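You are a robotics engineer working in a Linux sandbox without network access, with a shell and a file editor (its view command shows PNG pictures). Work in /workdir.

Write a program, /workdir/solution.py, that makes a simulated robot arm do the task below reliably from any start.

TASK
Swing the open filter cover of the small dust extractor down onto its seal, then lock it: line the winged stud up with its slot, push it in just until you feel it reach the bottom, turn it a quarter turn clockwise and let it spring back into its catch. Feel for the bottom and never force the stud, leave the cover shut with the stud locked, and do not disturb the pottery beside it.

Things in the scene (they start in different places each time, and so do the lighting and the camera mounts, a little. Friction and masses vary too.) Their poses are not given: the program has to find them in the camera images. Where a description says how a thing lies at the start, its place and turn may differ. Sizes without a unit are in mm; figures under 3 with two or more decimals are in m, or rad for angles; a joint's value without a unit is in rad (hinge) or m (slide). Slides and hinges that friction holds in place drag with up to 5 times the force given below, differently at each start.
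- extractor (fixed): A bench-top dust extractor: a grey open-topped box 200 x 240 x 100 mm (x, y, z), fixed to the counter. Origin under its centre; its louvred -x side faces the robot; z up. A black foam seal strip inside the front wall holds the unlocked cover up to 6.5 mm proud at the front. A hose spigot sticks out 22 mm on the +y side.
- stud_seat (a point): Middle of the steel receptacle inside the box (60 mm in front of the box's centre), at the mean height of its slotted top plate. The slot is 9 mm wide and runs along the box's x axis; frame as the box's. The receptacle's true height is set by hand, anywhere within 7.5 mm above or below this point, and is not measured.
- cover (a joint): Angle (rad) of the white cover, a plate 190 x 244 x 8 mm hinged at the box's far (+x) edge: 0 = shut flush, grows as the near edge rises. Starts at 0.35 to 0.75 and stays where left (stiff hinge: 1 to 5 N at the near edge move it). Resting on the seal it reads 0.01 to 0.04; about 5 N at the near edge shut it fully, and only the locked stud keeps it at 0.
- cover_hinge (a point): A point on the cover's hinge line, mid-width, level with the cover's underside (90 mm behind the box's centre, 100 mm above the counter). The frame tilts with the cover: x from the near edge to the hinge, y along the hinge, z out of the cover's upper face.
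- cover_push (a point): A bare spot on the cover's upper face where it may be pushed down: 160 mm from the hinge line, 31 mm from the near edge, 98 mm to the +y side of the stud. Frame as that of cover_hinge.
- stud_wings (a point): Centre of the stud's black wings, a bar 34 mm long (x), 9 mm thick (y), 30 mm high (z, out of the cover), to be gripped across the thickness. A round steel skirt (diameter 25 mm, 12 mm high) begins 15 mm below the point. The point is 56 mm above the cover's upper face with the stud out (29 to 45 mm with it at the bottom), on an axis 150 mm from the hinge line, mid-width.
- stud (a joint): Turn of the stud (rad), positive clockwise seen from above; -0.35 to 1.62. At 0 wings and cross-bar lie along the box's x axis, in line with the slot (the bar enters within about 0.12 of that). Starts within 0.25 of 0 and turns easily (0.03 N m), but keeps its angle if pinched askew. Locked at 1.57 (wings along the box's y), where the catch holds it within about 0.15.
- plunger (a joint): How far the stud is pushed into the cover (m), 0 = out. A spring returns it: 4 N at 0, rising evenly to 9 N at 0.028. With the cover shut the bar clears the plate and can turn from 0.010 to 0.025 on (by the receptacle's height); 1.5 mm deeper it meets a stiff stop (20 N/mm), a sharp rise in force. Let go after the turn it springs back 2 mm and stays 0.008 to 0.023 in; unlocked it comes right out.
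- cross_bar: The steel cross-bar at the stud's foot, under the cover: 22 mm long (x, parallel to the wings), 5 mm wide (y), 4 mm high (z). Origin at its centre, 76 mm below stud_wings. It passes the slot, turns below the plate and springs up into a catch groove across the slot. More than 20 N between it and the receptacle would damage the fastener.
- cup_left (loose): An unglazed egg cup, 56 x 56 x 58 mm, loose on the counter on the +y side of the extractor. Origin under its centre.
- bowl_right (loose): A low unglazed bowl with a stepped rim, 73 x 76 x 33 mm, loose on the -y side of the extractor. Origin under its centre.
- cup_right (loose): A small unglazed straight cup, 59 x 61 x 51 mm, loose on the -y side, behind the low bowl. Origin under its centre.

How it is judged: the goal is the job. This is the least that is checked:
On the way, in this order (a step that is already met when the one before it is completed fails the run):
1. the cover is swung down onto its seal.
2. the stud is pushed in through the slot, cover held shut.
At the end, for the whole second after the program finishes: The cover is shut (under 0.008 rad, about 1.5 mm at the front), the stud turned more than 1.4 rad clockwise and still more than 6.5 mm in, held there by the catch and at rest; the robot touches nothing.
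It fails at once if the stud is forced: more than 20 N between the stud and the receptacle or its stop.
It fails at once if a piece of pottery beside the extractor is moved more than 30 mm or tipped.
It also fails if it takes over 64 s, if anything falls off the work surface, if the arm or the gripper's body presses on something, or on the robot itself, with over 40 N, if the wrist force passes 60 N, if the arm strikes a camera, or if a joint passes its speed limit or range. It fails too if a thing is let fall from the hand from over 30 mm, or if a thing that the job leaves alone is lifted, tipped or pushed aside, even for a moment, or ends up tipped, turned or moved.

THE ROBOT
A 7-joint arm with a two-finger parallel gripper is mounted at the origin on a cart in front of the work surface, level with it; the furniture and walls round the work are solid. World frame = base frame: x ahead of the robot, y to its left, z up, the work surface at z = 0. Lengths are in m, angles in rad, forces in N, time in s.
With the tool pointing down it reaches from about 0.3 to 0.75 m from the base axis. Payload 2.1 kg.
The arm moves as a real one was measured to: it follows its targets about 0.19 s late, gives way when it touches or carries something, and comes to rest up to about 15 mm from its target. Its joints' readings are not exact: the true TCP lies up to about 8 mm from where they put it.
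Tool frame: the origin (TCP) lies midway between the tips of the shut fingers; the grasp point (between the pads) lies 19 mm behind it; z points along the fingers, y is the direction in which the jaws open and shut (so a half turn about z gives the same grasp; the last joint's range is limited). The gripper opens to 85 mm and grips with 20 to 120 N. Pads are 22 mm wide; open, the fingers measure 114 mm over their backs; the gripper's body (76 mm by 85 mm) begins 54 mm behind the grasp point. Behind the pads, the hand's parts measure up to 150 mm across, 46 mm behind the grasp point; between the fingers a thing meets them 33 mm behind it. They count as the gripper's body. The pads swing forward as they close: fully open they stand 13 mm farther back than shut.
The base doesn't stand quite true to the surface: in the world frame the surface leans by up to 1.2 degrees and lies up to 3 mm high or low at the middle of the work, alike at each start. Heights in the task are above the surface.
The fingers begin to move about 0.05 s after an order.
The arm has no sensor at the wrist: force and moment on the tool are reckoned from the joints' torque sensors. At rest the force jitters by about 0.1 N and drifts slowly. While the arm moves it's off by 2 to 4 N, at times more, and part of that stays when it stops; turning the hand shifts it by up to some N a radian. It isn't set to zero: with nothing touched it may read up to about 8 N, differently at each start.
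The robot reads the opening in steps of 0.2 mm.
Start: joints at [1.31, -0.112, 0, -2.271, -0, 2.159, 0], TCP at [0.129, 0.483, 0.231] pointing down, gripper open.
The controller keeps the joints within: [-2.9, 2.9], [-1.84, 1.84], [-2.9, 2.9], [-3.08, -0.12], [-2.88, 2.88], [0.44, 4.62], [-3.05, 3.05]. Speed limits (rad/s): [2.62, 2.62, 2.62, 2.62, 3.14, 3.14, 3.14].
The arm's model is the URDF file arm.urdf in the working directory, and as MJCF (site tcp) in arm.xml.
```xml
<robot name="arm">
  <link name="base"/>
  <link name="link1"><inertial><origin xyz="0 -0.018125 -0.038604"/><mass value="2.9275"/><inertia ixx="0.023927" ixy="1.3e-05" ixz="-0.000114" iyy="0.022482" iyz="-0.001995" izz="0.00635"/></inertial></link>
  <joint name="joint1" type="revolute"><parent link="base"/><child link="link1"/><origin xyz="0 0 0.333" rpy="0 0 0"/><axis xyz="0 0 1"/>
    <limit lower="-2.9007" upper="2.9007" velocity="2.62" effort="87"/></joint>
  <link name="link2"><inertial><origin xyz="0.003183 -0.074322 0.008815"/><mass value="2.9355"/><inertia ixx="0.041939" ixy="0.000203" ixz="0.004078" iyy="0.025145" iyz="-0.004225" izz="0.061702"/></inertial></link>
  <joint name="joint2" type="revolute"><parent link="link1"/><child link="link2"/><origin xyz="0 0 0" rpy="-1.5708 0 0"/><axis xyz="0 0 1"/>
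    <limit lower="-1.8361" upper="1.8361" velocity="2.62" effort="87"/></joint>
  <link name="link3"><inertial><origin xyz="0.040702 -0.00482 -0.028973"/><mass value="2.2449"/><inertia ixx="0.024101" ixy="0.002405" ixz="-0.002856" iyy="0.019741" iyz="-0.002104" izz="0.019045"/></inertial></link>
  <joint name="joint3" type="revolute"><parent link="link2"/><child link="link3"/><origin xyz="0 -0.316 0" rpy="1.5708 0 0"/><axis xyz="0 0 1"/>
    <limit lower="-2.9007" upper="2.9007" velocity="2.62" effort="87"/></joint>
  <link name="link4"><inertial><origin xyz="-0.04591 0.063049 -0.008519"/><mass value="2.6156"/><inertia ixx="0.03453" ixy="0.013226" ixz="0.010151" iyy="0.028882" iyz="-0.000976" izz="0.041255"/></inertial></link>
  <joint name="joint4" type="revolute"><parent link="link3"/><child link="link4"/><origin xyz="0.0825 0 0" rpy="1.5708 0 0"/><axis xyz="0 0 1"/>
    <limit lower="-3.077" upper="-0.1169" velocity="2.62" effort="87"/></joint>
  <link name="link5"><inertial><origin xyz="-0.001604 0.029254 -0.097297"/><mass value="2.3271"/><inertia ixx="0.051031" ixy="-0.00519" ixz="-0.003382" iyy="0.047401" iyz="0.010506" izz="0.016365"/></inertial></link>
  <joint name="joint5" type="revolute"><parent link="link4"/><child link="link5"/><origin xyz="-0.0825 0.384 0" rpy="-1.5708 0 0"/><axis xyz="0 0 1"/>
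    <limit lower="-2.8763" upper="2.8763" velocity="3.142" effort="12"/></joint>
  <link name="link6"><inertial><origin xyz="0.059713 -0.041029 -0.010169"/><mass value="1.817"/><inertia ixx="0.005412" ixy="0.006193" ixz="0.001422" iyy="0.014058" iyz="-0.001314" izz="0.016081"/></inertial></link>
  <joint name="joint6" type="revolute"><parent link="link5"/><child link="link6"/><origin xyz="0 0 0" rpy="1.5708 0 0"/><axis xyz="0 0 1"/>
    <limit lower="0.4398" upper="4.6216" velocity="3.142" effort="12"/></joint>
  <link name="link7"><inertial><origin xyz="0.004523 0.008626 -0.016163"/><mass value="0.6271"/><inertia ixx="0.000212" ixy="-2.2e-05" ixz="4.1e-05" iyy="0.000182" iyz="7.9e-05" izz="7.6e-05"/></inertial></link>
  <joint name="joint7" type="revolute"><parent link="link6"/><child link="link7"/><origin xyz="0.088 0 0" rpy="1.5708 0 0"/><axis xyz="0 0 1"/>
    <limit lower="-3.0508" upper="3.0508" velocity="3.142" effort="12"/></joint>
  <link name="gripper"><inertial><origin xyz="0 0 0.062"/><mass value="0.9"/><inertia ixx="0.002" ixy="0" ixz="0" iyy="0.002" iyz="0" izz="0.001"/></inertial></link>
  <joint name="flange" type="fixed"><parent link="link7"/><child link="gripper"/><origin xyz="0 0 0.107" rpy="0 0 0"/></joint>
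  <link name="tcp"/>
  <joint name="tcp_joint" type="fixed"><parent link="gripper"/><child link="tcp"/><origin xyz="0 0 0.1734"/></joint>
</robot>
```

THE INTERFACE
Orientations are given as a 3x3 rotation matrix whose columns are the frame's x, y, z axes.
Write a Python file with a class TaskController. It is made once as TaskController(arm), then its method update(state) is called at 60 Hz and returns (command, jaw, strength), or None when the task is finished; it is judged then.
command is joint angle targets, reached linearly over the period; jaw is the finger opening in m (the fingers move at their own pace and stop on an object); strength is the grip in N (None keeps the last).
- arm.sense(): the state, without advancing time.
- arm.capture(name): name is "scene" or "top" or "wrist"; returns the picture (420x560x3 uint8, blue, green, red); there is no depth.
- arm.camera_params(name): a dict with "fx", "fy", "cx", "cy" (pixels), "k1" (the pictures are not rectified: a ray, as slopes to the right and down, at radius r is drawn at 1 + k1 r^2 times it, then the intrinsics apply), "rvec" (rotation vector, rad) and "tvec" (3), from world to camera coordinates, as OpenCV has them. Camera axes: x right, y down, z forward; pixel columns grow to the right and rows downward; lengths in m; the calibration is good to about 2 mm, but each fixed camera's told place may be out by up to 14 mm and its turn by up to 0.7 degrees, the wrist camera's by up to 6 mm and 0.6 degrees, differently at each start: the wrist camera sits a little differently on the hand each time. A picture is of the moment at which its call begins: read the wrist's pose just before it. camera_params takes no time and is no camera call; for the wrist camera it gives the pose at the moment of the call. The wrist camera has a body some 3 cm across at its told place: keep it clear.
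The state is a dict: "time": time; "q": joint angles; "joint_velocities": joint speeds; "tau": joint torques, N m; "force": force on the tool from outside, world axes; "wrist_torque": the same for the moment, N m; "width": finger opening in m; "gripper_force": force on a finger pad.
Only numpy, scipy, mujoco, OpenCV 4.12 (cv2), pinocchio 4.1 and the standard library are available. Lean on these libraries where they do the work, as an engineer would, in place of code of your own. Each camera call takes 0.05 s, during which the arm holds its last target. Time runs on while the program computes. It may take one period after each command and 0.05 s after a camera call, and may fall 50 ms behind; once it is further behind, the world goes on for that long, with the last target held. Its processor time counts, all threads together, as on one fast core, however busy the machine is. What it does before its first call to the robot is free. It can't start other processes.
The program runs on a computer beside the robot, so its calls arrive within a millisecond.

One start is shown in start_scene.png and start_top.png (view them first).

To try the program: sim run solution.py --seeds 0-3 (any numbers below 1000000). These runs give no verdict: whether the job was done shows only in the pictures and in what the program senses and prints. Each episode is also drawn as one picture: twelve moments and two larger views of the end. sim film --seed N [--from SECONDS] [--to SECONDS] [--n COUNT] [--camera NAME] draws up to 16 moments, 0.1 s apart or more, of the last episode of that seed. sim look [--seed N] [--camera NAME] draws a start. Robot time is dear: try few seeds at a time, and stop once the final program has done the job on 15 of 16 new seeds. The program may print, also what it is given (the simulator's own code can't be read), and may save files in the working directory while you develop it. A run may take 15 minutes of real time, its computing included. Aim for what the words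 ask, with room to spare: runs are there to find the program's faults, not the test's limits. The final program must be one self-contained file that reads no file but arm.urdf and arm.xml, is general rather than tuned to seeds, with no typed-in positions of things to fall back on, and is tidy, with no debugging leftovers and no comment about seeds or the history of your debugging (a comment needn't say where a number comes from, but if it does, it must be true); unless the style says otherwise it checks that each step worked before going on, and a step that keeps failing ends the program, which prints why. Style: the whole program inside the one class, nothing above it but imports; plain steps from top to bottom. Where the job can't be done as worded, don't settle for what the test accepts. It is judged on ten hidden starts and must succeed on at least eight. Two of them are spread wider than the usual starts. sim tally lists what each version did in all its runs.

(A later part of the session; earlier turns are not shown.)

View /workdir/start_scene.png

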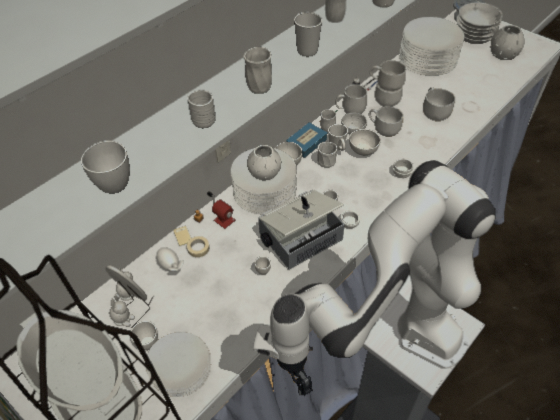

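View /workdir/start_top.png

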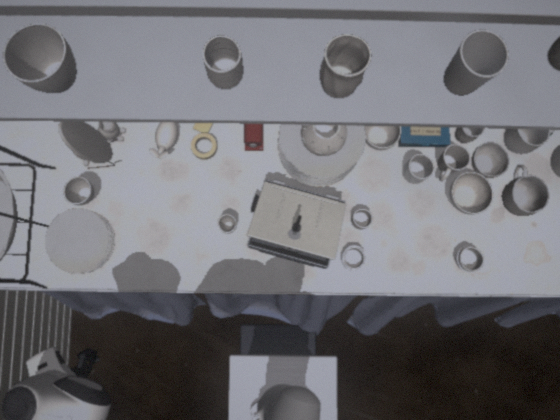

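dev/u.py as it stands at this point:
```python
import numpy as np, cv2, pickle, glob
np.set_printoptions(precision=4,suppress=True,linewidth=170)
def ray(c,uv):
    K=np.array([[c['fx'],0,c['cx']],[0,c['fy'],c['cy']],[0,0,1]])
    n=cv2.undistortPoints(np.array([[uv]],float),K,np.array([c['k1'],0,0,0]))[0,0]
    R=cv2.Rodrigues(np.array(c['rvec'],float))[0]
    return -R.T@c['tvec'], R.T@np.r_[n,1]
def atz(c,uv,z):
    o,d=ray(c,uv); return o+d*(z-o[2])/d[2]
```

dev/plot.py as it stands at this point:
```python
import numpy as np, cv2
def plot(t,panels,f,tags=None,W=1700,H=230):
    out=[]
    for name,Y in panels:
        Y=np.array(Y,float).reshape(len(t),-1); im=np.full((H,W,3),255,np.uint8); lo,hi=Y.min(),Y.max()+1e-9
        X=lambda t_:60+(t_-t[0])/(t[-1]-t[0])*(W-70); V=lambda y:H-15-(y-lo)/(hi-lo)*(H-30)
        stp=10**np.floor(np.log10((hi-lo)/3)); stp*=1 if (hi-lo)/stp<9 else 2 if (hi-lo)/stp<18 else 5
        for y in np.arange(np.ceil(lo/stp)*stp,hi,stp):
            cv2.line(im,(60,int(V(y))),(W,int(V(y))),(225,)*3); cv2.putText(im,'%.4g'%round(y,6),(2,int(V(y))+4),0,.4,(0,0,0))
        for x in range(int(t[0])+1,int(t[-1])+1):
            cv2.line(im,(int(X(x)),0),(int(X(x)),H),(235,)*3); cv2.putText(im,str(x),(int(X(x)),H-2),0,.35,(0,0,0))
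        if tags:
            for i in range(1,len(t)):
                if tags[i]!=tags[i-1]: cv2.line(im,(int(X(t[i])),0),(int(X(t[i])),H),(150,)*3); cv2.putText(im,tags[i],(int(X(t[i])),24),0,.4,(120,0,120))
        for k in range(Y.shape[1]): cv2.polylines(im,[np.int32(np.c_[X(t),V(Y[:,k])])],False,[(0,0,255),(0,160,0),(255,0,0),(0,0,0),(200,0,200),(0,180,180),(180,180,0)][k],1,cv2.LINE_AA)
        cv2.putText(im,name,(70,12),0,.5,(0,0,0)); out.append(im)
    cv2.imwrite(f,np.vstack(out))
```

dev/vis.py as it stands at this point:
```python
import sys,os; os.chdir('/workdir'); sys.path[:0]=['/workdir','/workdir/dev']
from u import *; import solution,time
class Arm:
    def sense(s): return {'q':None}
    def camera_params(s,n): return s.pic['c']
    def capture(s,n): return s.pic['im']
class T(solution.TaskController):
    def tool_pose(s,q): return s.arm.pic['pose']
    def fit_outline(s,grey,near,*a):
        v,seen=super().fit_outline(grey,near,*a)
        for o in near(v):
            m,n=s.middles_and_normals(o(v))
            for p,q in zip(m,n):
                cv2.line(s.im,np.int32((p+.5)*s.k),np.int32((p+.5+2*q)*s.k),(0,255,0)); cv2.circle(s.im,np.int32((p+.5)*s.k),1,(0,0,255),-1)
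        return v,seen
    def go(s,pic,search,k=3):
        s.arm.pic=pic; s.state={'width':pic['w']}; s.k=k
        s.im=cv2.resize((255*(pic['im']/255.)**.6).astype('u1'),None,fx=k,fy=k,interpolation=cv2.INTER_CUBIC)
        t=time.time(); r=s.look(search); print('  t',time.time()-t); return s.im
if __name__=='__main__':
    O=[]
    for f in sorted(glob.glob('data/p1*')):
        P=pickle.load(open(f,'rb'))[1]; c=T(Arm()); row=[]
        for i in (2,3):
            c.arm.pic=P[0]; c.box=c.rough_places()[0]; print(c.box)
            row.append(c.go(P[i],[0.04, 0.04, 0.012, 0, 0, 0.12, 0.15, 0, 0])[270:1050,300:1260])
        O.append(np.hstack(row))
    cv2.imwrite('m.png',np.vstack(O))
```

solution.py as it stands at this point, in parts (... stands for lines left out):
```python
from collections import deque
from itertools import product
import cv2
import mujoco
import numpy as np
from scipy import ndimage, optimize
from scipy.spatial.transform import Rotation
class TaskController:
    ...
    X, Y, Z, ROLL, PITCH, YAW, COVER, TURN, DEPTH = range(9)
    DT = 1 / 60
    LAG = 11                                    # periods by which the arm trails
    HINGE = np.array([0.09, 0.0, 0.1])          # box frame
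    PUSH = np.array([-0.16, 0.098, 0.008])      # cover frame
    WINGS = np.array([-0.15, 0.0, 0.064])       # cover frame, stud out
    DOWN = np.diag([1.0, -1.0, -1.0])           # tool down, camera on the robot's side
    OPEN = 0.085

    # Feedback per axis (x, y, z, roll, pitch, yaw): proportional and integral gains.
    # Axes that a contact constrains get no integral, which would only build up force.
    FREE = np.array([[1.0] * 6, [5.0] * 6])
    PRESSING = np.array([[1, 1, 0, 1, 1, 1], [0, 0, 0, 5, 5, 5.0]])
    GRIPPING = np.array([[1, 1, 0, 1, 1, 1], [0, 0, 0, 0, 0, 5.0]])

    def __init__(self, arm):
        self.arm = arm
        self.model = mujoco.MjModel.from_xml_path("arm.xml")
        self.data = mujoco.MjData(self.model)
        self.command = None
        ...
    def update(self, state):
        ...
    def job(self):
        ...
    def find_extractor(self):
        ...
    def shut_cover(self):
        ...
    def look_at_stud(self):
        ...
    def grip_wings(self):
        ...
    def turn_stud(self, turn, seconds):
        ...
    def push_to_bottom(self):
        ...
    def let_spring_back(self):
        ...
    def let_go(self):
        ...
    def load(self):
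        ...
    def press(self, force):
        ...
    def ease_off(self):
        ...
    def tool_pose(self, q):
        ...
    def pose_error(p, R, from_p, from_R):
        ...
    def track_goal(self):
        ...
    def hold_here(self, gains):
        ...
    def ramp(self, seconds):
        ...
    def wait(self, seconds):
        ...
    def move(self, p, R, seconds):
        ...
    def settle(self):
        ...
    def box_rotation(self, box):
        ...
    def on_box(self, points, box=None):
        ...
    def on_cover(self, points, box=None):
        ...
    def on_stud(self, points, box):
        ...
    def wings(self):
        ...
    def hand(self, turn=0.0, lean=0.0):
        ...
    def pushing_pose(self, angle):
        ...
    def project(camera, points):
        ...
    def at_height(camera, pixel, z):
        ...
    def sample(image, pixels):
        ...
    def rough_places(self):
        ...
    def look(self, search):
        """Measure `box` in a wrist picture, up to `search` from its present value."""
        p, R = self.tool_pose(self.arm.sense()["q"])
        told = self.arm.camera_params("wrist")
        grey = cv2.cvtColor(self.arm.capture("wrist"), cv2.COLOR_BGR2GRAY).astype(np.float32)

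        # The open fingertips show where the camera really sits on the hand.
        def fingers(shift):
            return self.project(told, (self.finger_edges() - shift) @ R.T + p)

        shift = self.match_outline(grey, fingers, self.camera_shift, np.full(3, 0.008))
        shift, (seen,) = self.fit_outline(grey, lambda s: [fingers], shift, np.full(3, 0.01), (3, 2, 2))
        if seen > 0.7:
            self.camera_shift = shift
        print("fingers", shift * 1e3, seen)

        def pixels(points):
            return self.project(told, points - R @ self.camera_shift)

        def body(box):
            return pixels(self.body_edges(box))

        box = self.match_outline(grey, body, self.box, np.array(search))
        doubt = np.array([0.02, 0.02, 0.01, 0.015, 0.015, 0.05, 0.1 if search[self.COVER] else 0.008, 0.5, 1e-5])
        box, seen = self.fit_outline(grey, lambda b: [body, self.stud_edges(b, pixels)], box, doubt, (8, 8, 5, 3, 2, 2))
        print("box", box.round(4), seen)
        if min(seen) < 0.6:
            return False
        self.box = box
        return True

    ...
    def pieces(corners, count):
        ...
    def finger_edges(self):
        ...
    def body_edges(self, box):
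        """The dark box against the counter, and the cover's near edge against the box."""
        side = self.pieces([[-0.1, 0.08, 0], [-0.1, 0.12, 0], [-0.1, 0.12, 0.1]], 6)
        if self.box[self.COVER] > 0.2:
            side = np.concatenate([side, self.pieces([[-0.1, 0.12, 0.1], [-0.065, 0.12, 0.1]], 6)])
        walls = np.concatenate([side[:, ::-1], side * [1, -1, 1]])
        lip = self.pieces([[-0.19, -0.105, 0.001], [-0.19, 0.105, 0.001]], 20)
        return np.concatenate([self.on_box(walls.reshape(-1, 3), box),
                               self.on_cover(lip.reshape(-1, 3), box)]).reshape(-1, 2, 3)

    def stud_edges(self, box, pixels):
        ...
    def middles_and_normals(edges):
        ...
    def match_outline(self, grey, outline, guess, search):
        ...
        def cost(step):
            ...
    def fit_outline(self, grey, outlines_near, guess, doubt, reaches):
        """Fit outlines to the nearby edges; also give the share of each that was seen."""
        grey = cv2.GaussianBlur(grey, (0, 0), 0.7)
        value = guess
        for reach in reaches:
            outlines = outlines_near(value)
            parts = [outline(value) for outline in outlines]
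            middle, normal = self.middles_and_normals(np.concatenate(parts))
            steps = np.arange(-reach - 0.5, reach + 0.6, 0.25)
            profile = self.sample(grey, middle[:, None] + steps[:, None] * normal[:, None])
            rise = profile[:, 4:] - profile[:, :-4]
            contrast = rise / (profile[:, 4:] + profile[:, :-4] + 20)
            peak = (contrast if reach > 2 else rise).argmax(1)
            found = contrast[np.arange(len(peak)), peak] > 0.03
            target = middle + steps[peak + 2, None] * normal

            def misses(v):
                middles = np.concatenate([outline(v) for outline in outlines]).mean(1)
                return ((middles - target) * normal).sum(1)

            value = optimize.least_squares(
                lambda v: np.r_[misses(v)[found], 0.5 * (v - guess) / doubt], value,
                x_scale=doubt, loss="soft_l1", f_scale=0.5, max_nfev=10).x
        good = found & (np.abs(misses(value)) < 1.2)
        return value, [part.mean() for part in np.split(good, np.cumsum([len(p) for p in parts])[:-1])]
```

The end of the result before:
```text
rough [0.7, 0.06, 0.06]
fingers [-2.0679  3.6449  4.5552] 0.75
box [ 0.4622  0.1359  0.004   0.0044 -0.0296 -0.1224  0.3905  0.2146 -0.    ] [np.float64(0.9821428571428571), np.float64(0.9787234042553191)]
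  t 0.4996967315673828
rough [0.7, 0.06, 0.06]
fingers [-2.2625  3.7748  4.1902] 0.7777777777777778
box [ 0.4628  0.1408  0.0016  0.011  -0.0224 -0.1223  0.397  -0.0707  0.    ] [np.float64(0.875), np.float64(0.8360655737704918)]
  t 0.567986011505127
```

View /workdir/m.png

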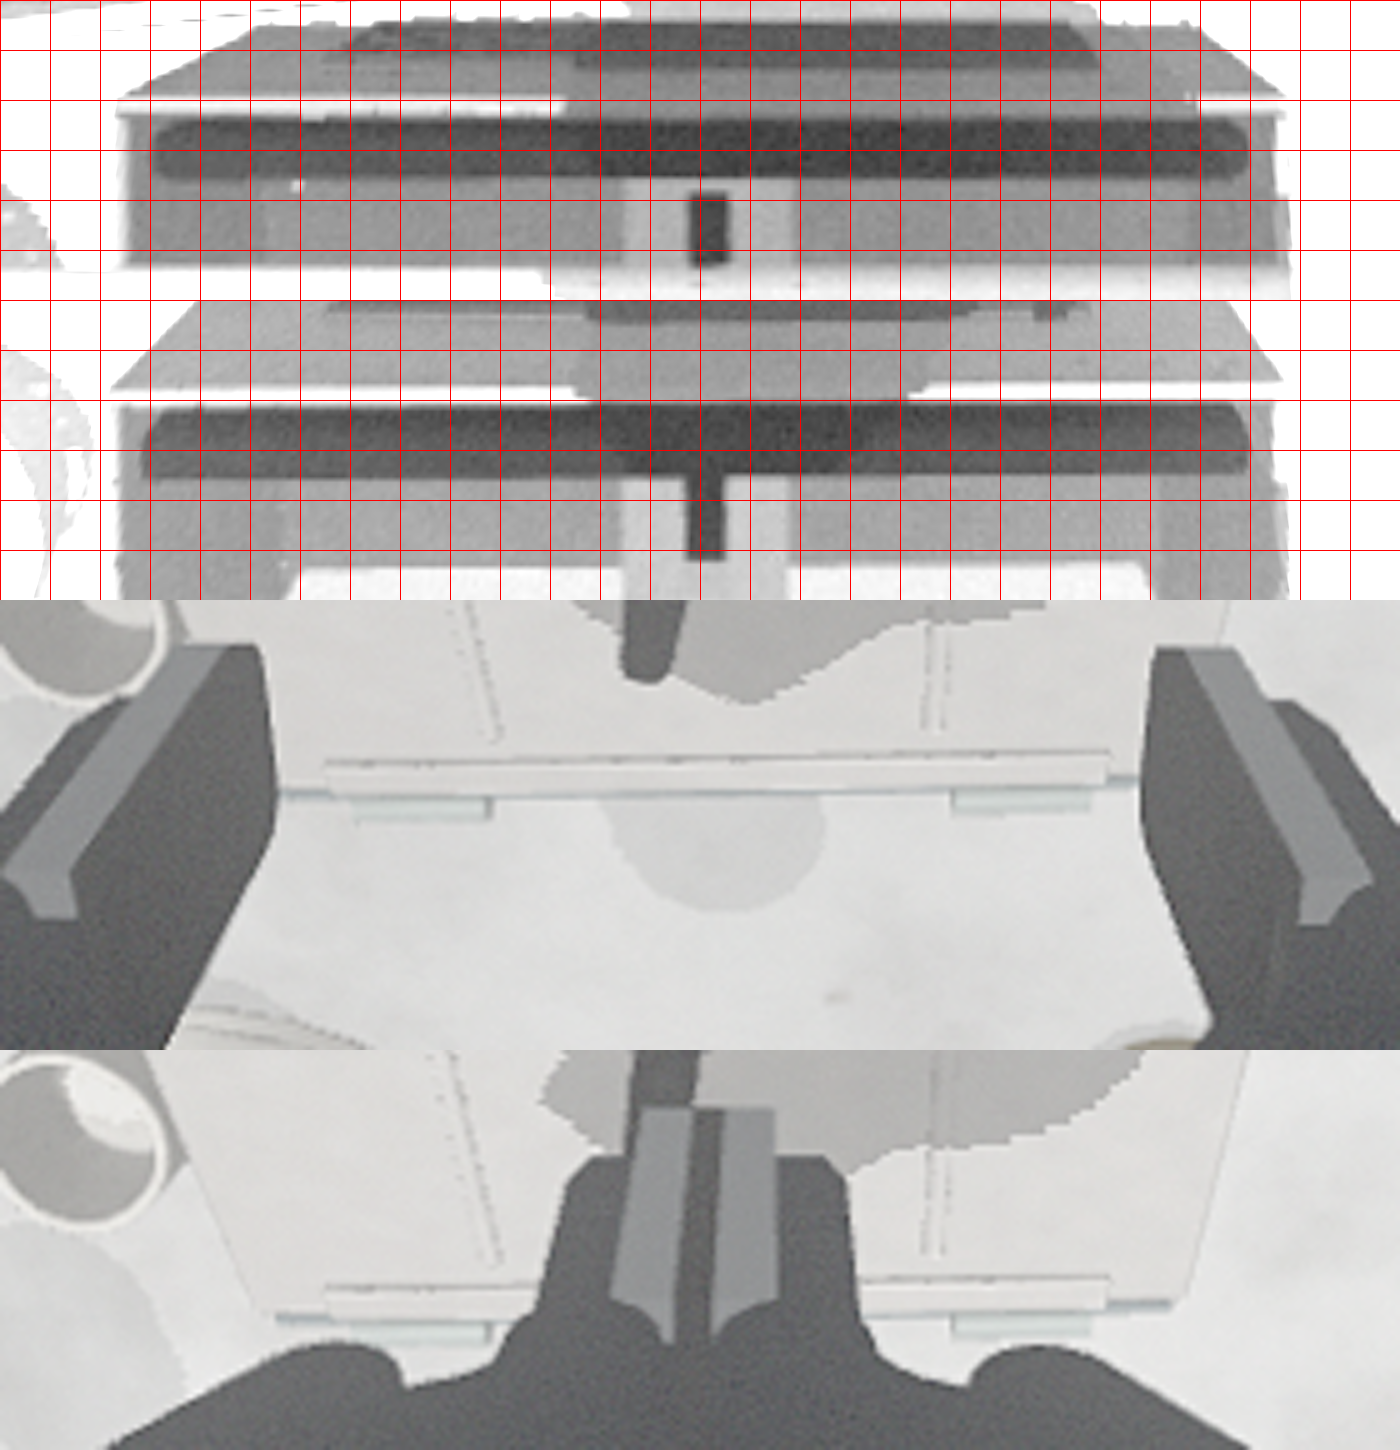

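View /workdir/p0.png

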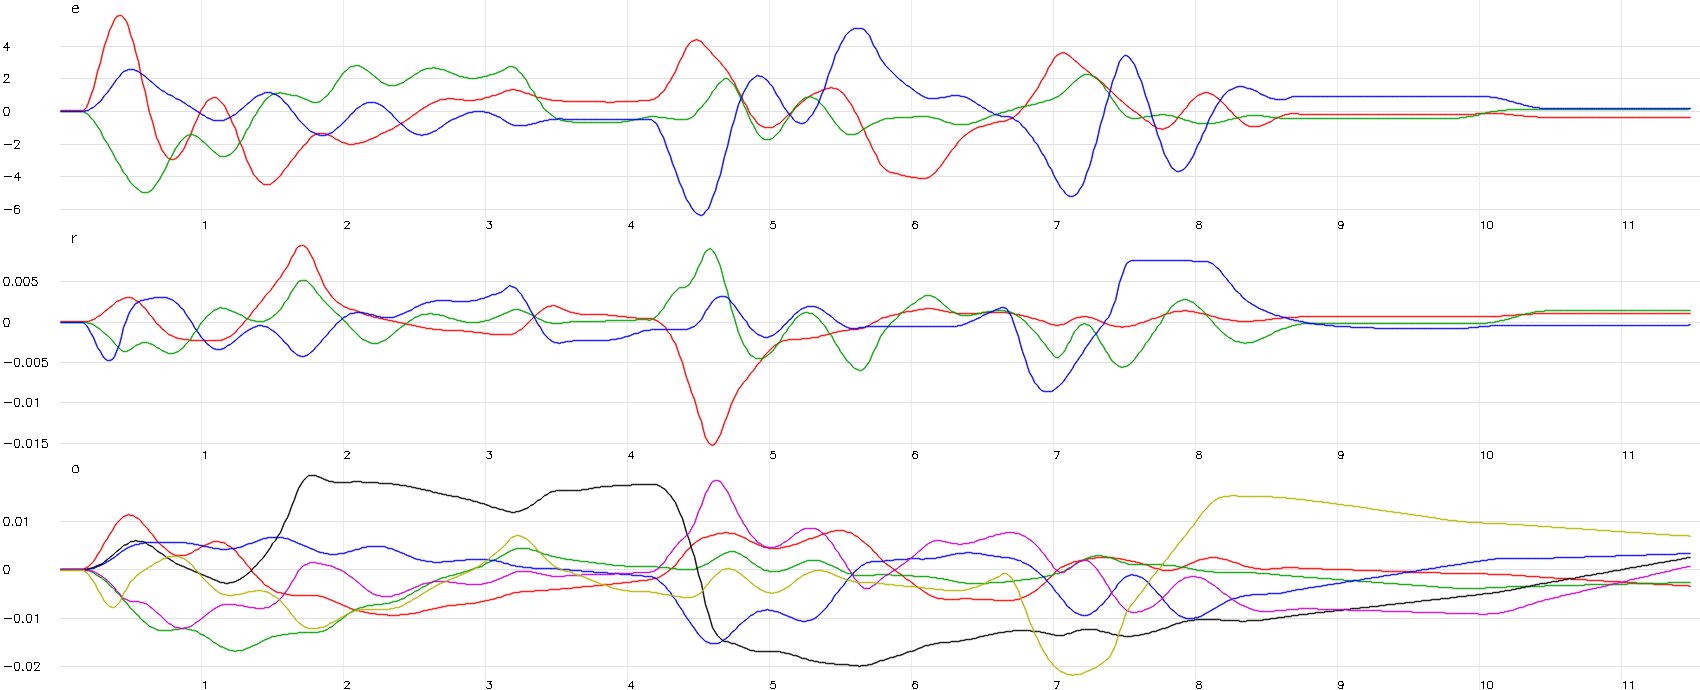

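```bash
cd /workdir; python3 - <<'E'
s=open('solution.py').read()
s=s.replace("""            side = np.concatenate([side, self.pieces([[-0.1, 0.12, 0.1], [-0.065, 0.12, 0.1]], 6)])
""","""            rim = self.pieces([[-0.1, 0.12, 0.1], [-0.065, 0.12, 0.1]], 6)
            seal_front = self.pieces([[-0.096, 0.01, 0.1], [-0.096, 0.11, 0.1]], 4)
            seal_end = self.pieces([[-0.095, 0.11, 0.1045], [-0.085, 0.11, 0.1045]], 4)
            seal_back = self.pieces([[-0.0855, 0.11, 0.1055], [-0.0855, 0.01, 0.1055]], 4)
            side = np.concatenate([side, rim, seal_front, seal_end, seal_back])
""")
s=s.replace("[[1.0] * 6, [5.0] * 6]","[[0.7] * 6, [4.0] * 6]").replace("[[1, 1, 0, 1, 1, 1], [0, 0, 0, 5, 5, 5.0]]","[[0.7, 0.7, 0, 0.7, 0.7, 0.7], [0, 0, 0, 4, 4, 4]]").replace("[[1, 1, 0, 1, 1, 1], [0, 0, 0, 0, 0, 5.0]]","[[0.7, 0.7, 0, 0.7, 0.7, 0.7], [0, 0, 0, 0, 0, 4]]")
s=s.replace("(8, 8, 5, 3, 2, 2)","(5, 5, 4, 3, 2, 2)")
s=s.replace("""            peak = (contrast if reach > 2 else rise).argmax(1)
""","""            nearness = 1 - 0.5 * (steps[2:-2] / reach) ** 2
            peak = (nearness * (contrast if reach > 2 else rise)).argmax(1)
""")
s=s.replace("0.015, 0.015, 0.05,","0.004, 0.004, 0.05,").replace("else 0.008","else 0.003")
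open('solution.py','w').write(s)
E
cat > dev/tail.py <<'E'

import pickle as _pk
_Base=TaskController
class TaskController(_Base):
    CAL=__CAL__
    def __init__(s,arm):
        s.log=[]; s.pics=[]; s.tag=''
        class A:
            sense=staticmethod(arm.sense); camera_params=staticmethod(arm.camera_params)
            def capture(_,n):
                st=arm.sense(); c=arm.camera_params(n); im=arm.capture(n)
                s.pics.append(dict(im=im,c=c,pose=s.tool_pose(st['q']),w=st['width'],n=n,t=st['time'],box=None if s.box is None else s.box.copy(),shift=s.camera_shift.copy(),tag=s.tag)); return im
        super().__init__(A())
    def update(s,st):
        r=super().update(st)
        g=s.steps; names=[]
        while g is not None and hasattr(g,'gi_code'): names.append(g.gi_code.co_name); g=g.gi_yieldfrom
        names=[n for n in names if n not in('job','move','wait')]
        s.tag=names[-1][:8] if names else ''
        s.log.append(dict(st,p=s.p,R=s.R,gp=s.goal_p.copy(),gR=s.goal_R,cmd=s.command.copy(),tag=s.tag,tare=s.tare,e=s.pose_error(*s.goals[0],s.p,s.R) if s.goals else np.zeros(6)))
        if r is None:
            s.arm.capture('wrist')
            name='data/r___RUN___%+.3f_%.3f.pkl'%(s.pics[1]['box'][1],s.pics[1]['box'][0]); print(name)
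            _pk.dump((s.log,s.pics,s.box),open(name,'wb'))
        return r
    def grip_wings(s):
        if s.CAL:
            for t in (-1.3,1.3,0):
                yield from s.move(s.goal_p,s.hand(turn=t),2.2); yield from s.wait(.5); s.arm.capture('wrist')
        yield from super().grip_wings()
E
cat > dev/run.sh <<'E'
cd /workdir; (cat solution.py; sed "s/__CAL__/${3:-0}/; s/__RUN__/$1/" dev/tail.py) > dev/logged.py; sim run dev/logged.py --seeds $2
E
cat > dev/pl.py <<'E'
import sys; from u import *; from plot import plot
from scipy.spatial.transform import Rotation as Rot
for i,f in enumerate(sorted(glob.glob('/workdir/data/r_%s*'%sys.argv[1]))):
    L,P,box=pickle.load(open(f,'rb')); t0=float(sys.argv[2]) if len(sys.argv)>2 else 0; L=[l for l in L if l['time']>t0]; A=lambda k:np.array([l[k] for l in L])
    Rb=Rot.from_euler('z',box[5]).as_matrix(); zb=box[2]
    plot(A('time'),[('err mm',np.clip(1e3*A('e')[:,:3],-8,8)),('err rad',A('e')[:,3:]),('z',1e3*np.clip(np.c_[A('p')[:,2],A('gp')[:,2]]-zb,.09,.17)),('F box',A('force')@Rb),('M box',A('wrist_torque')@Rb),('w',np.clip(A('width')*1e3,0,15))],'/workdir/p%d.png'%i,list(A('tag')),H=200); print(i,f)
E
OMP_NUM_THREADS=1 python3 dev/vis.py | grep box; bash dev/run.sh a 14 1; python3 dev/pl.py a
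```

View /workdir/p0.png

```text
box [ 0.4619  0.1359  0.0037  0.0043 -0.0204 -0.123   0.3792  0.2119 -0.    ] [np.float64(1.0), np.float64(1.0)]
box [ 0.4622  0.1403  0.0029  0.0072 -0.0206 -0.1208  0.3913 -0.0715  0.    ] [np.float64(0.9), np.float64(0.8524590163934426)]
box [ 0.5625 -0.0454 -0.0021 -0.0098 -0.0117  0.2236  0.6164  0.0547 -0.    ] [np.float64(0.85), np.float64(1.0)]
box [ 0.563  -0.0417  0.0012 -0.0158 -0.0211  0.2273  0.6106  0.0302  0.    ] [np.float64(0.825), np.float64(0.9692307692307692)]
seed 14: ran (30.38 s, 1.08 s of it while the program computed)
  peaks (forces smoothed over 0.04 s; joint_speed as a share of its limit): {'wrist_N': 22.26, 'joint_speed': 0.57}
  printed:
    rough [1.42, 0.5, 0.28]
    fingers [-4.57058262  2.04945835  2.96128463] 0.8611111111111112
    box [ 0.5626 -0.0457 -0.0019 -0.0108 -0.0133  0.223   0.6179  0.0421 -0.    ] [np.float64(0.8375), np.float64(1.0)]
    gap 0.006362510584988074
    fingers [-4.56573716  2.07562332  2.92487272] 0.9166666666666666
    box [ 0.5617 -0.0411 -0.0045 -0.0123 -0.0232  0.2323  0.0395  0.0047 -0.    ] [np.float64(1.0), np.float64(0.9859154929577465)]
    Stopped: the hand did not reach the stud
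    data/r_a_-0.020_0.557.pkl
seed 14 drawn, picture: /workdir/pics/film_5_14.png
1 run
0 /workdir/data/r_a_-0.020_0.557.pkl
```

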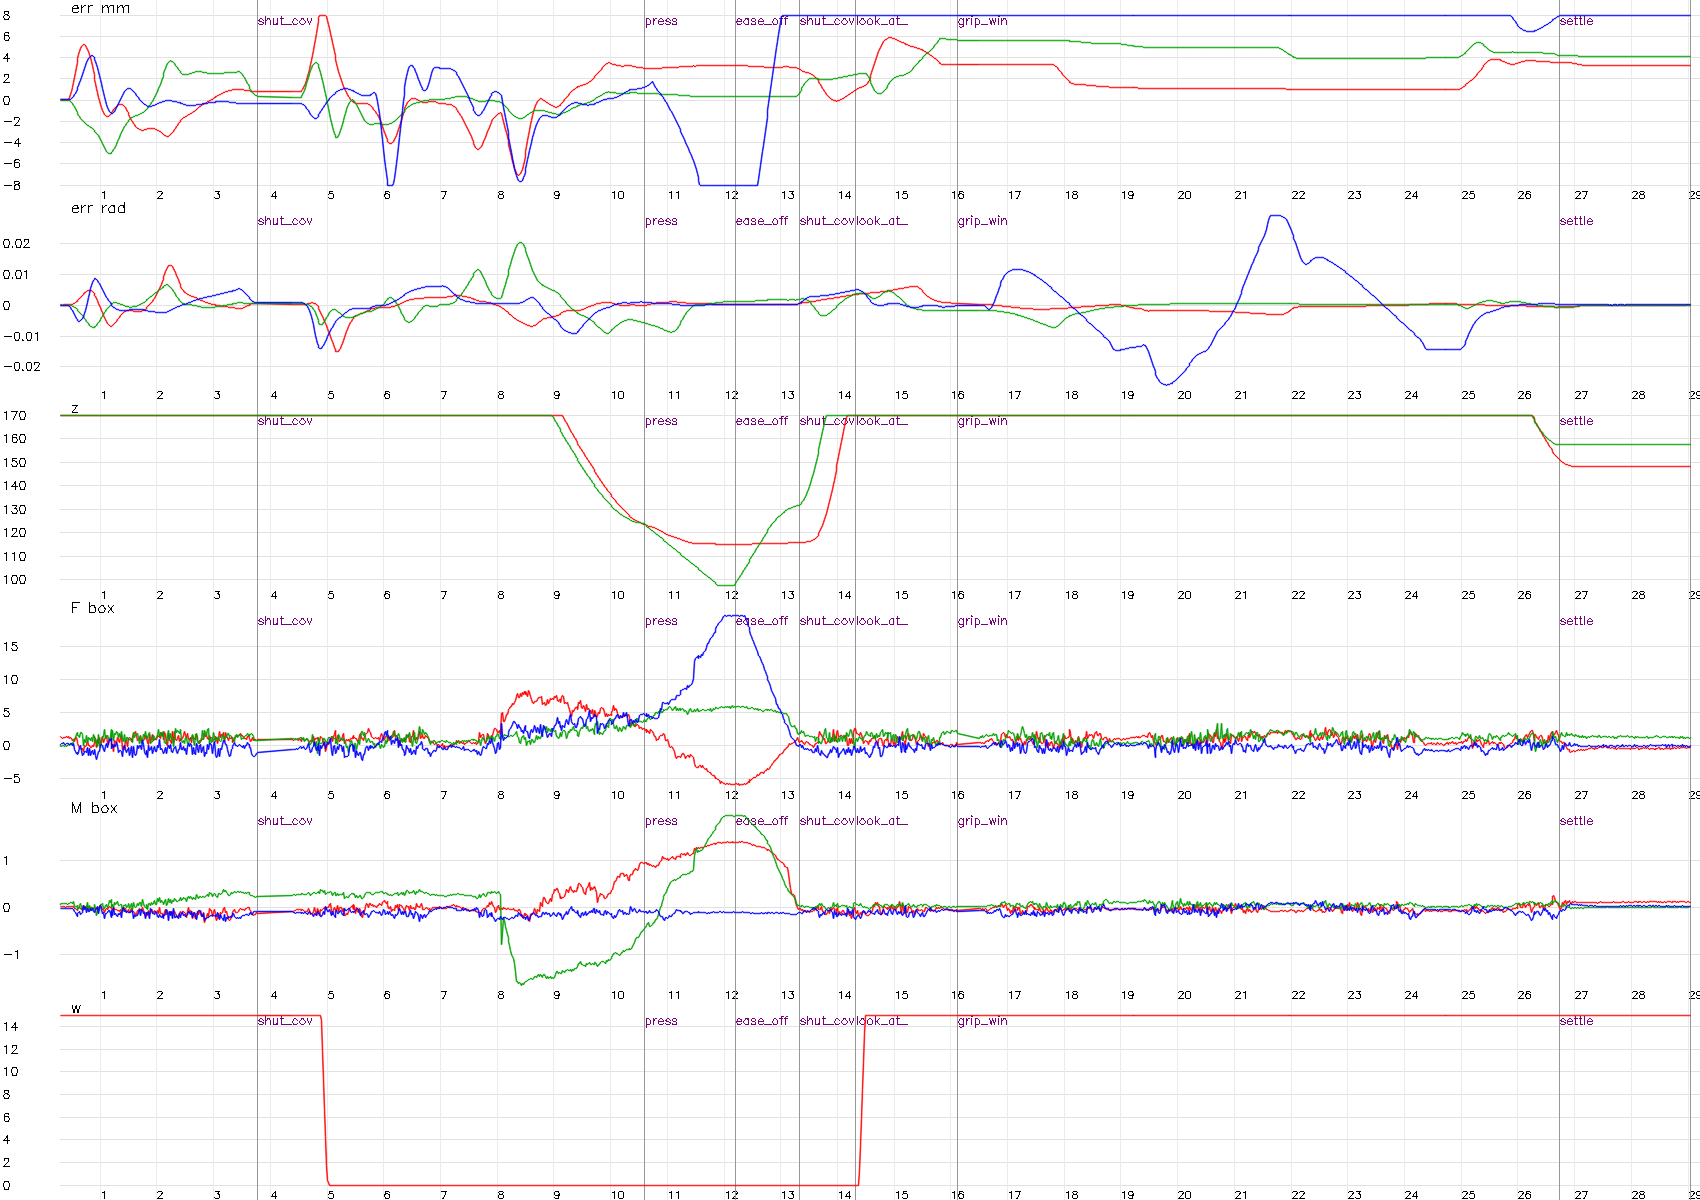

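```bash
cd /workdir; cat > dev/bundle.py <<'E'
from vis import *
from scipy.spatial.transform import Rotation as Rot
from scipy import optimize
for f in sorted(glob.glob('data/r_%s*'%sys.argv[1])):
    L,P,box=pickle.load(open(f,'rb')); c=solution.TaskController(None)
    V=[p for p in P if p['n']=='wrist' and p['w']>.08 and p['tag'] in('look_at_','grip_win')]
    box=V[-1]['box'].copy(); c.box=box; sh=V[-1]['shift']; c.state={'width':V[0]['w']}
    def pix(p,cam):
        t,R=p['pose']; Rc=cv2.Rodrigues(p['c']['rvec'])[0]; o=-Rc.T@p['c']['tvec']; dR=Rot.from_rotvec(R@cam[3:]).as_matrix()
        return lambda X:c.project(p['c'],(X-o-R@cam[:3])@dR+o)
    # per-view stud centre with the finger calibration
    for p in V:
        g=cv2.cvtColor(p['im'],6).astype('f4'); px=pix(p,np.r_[sh,0,0,0])
        b,seen=c.fit_outline(g,lambda b:[c.stud_edges(b,px)],box,np.array([.02,.02,1e-5,1e-5,1e-5,1e-5,1e-5,.5,1e-5]),(8,5,3,2,2))
        b2,seen2=c.fit_outline(g,lambda b:[c.stud_edges(b,px)],b,np.array([.02,.02,.02,1e-5,1e-5,1e-5,1e-5,.5,1e-5]),(3,2,2))
        print(c.on_cover(c.WINGS,b)*1e3,b[7],seen,c.on_cover(c.WINGS,b2)*1e3,p['pose'][0]*1e3)
    k=np.argmax([l['force'][2] for l in L if l['time']<14]); print('touch',L[k]['p'],'vision',c.on_cover(c.PUSH,np.r_[box[:6],0,0,0]))
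    O=[]
    c2=T(Arm()); c2.box=V[0]['box'].copy(); O.append(c2.go(V[0],[0.012, 0.012, 0.008, 0, 0, 0.03, 0, 0, 0])[100:1100])
    O.append(np.hstack([v['im'] for v in V[1:4]])); cv2.imwrite('m.png',np.vstack(O))
E
cd dev; python3 bundle.py a
```

View /workdir/m.png

```text
[501.8153 -53.1552 163.9519] 0.002363865239475661 [np.float64(0.9014084507042254)] [502.5977 -52.9272 162.3111] [499.7442 -62.9624 192.287 ]
[502.0672 -53.0996 163.9526] 0.012402331747680594 [np.float64(0.9876543209876543)] [501.9747 -53.6498 164.936 ] [501.9619 -62.4221 191.3387]
[501.5237 -52.5565 163.9527] 0.004666075579447828 [np.float64(0.9615384615384616)] [501.2831 -52.1553 164.9252] [502.0869 -61.7215 191.2935]
[501.8865 -53.0737 163.9519] -0.0001871922342769232 [np.float64(0.9295774647887324)] [502.8925 -52.8054 162.0507] [502.1417 -61.2864 191.2947]
touch [0.469  0.0353 0.1105] vision [0.4683 0.0388 0.1006]
fingers [-4.617  2.076  2.881] 0.8611111111111112
box [ 0.5618 -0.0411 -0.0051 -0.0123 -0.0257  0.2323  0.0441  0.0043 -0.    ] [np.float64(1.0), np.float64(0.9859154929577465)]
  t 0.3576545715332031
```

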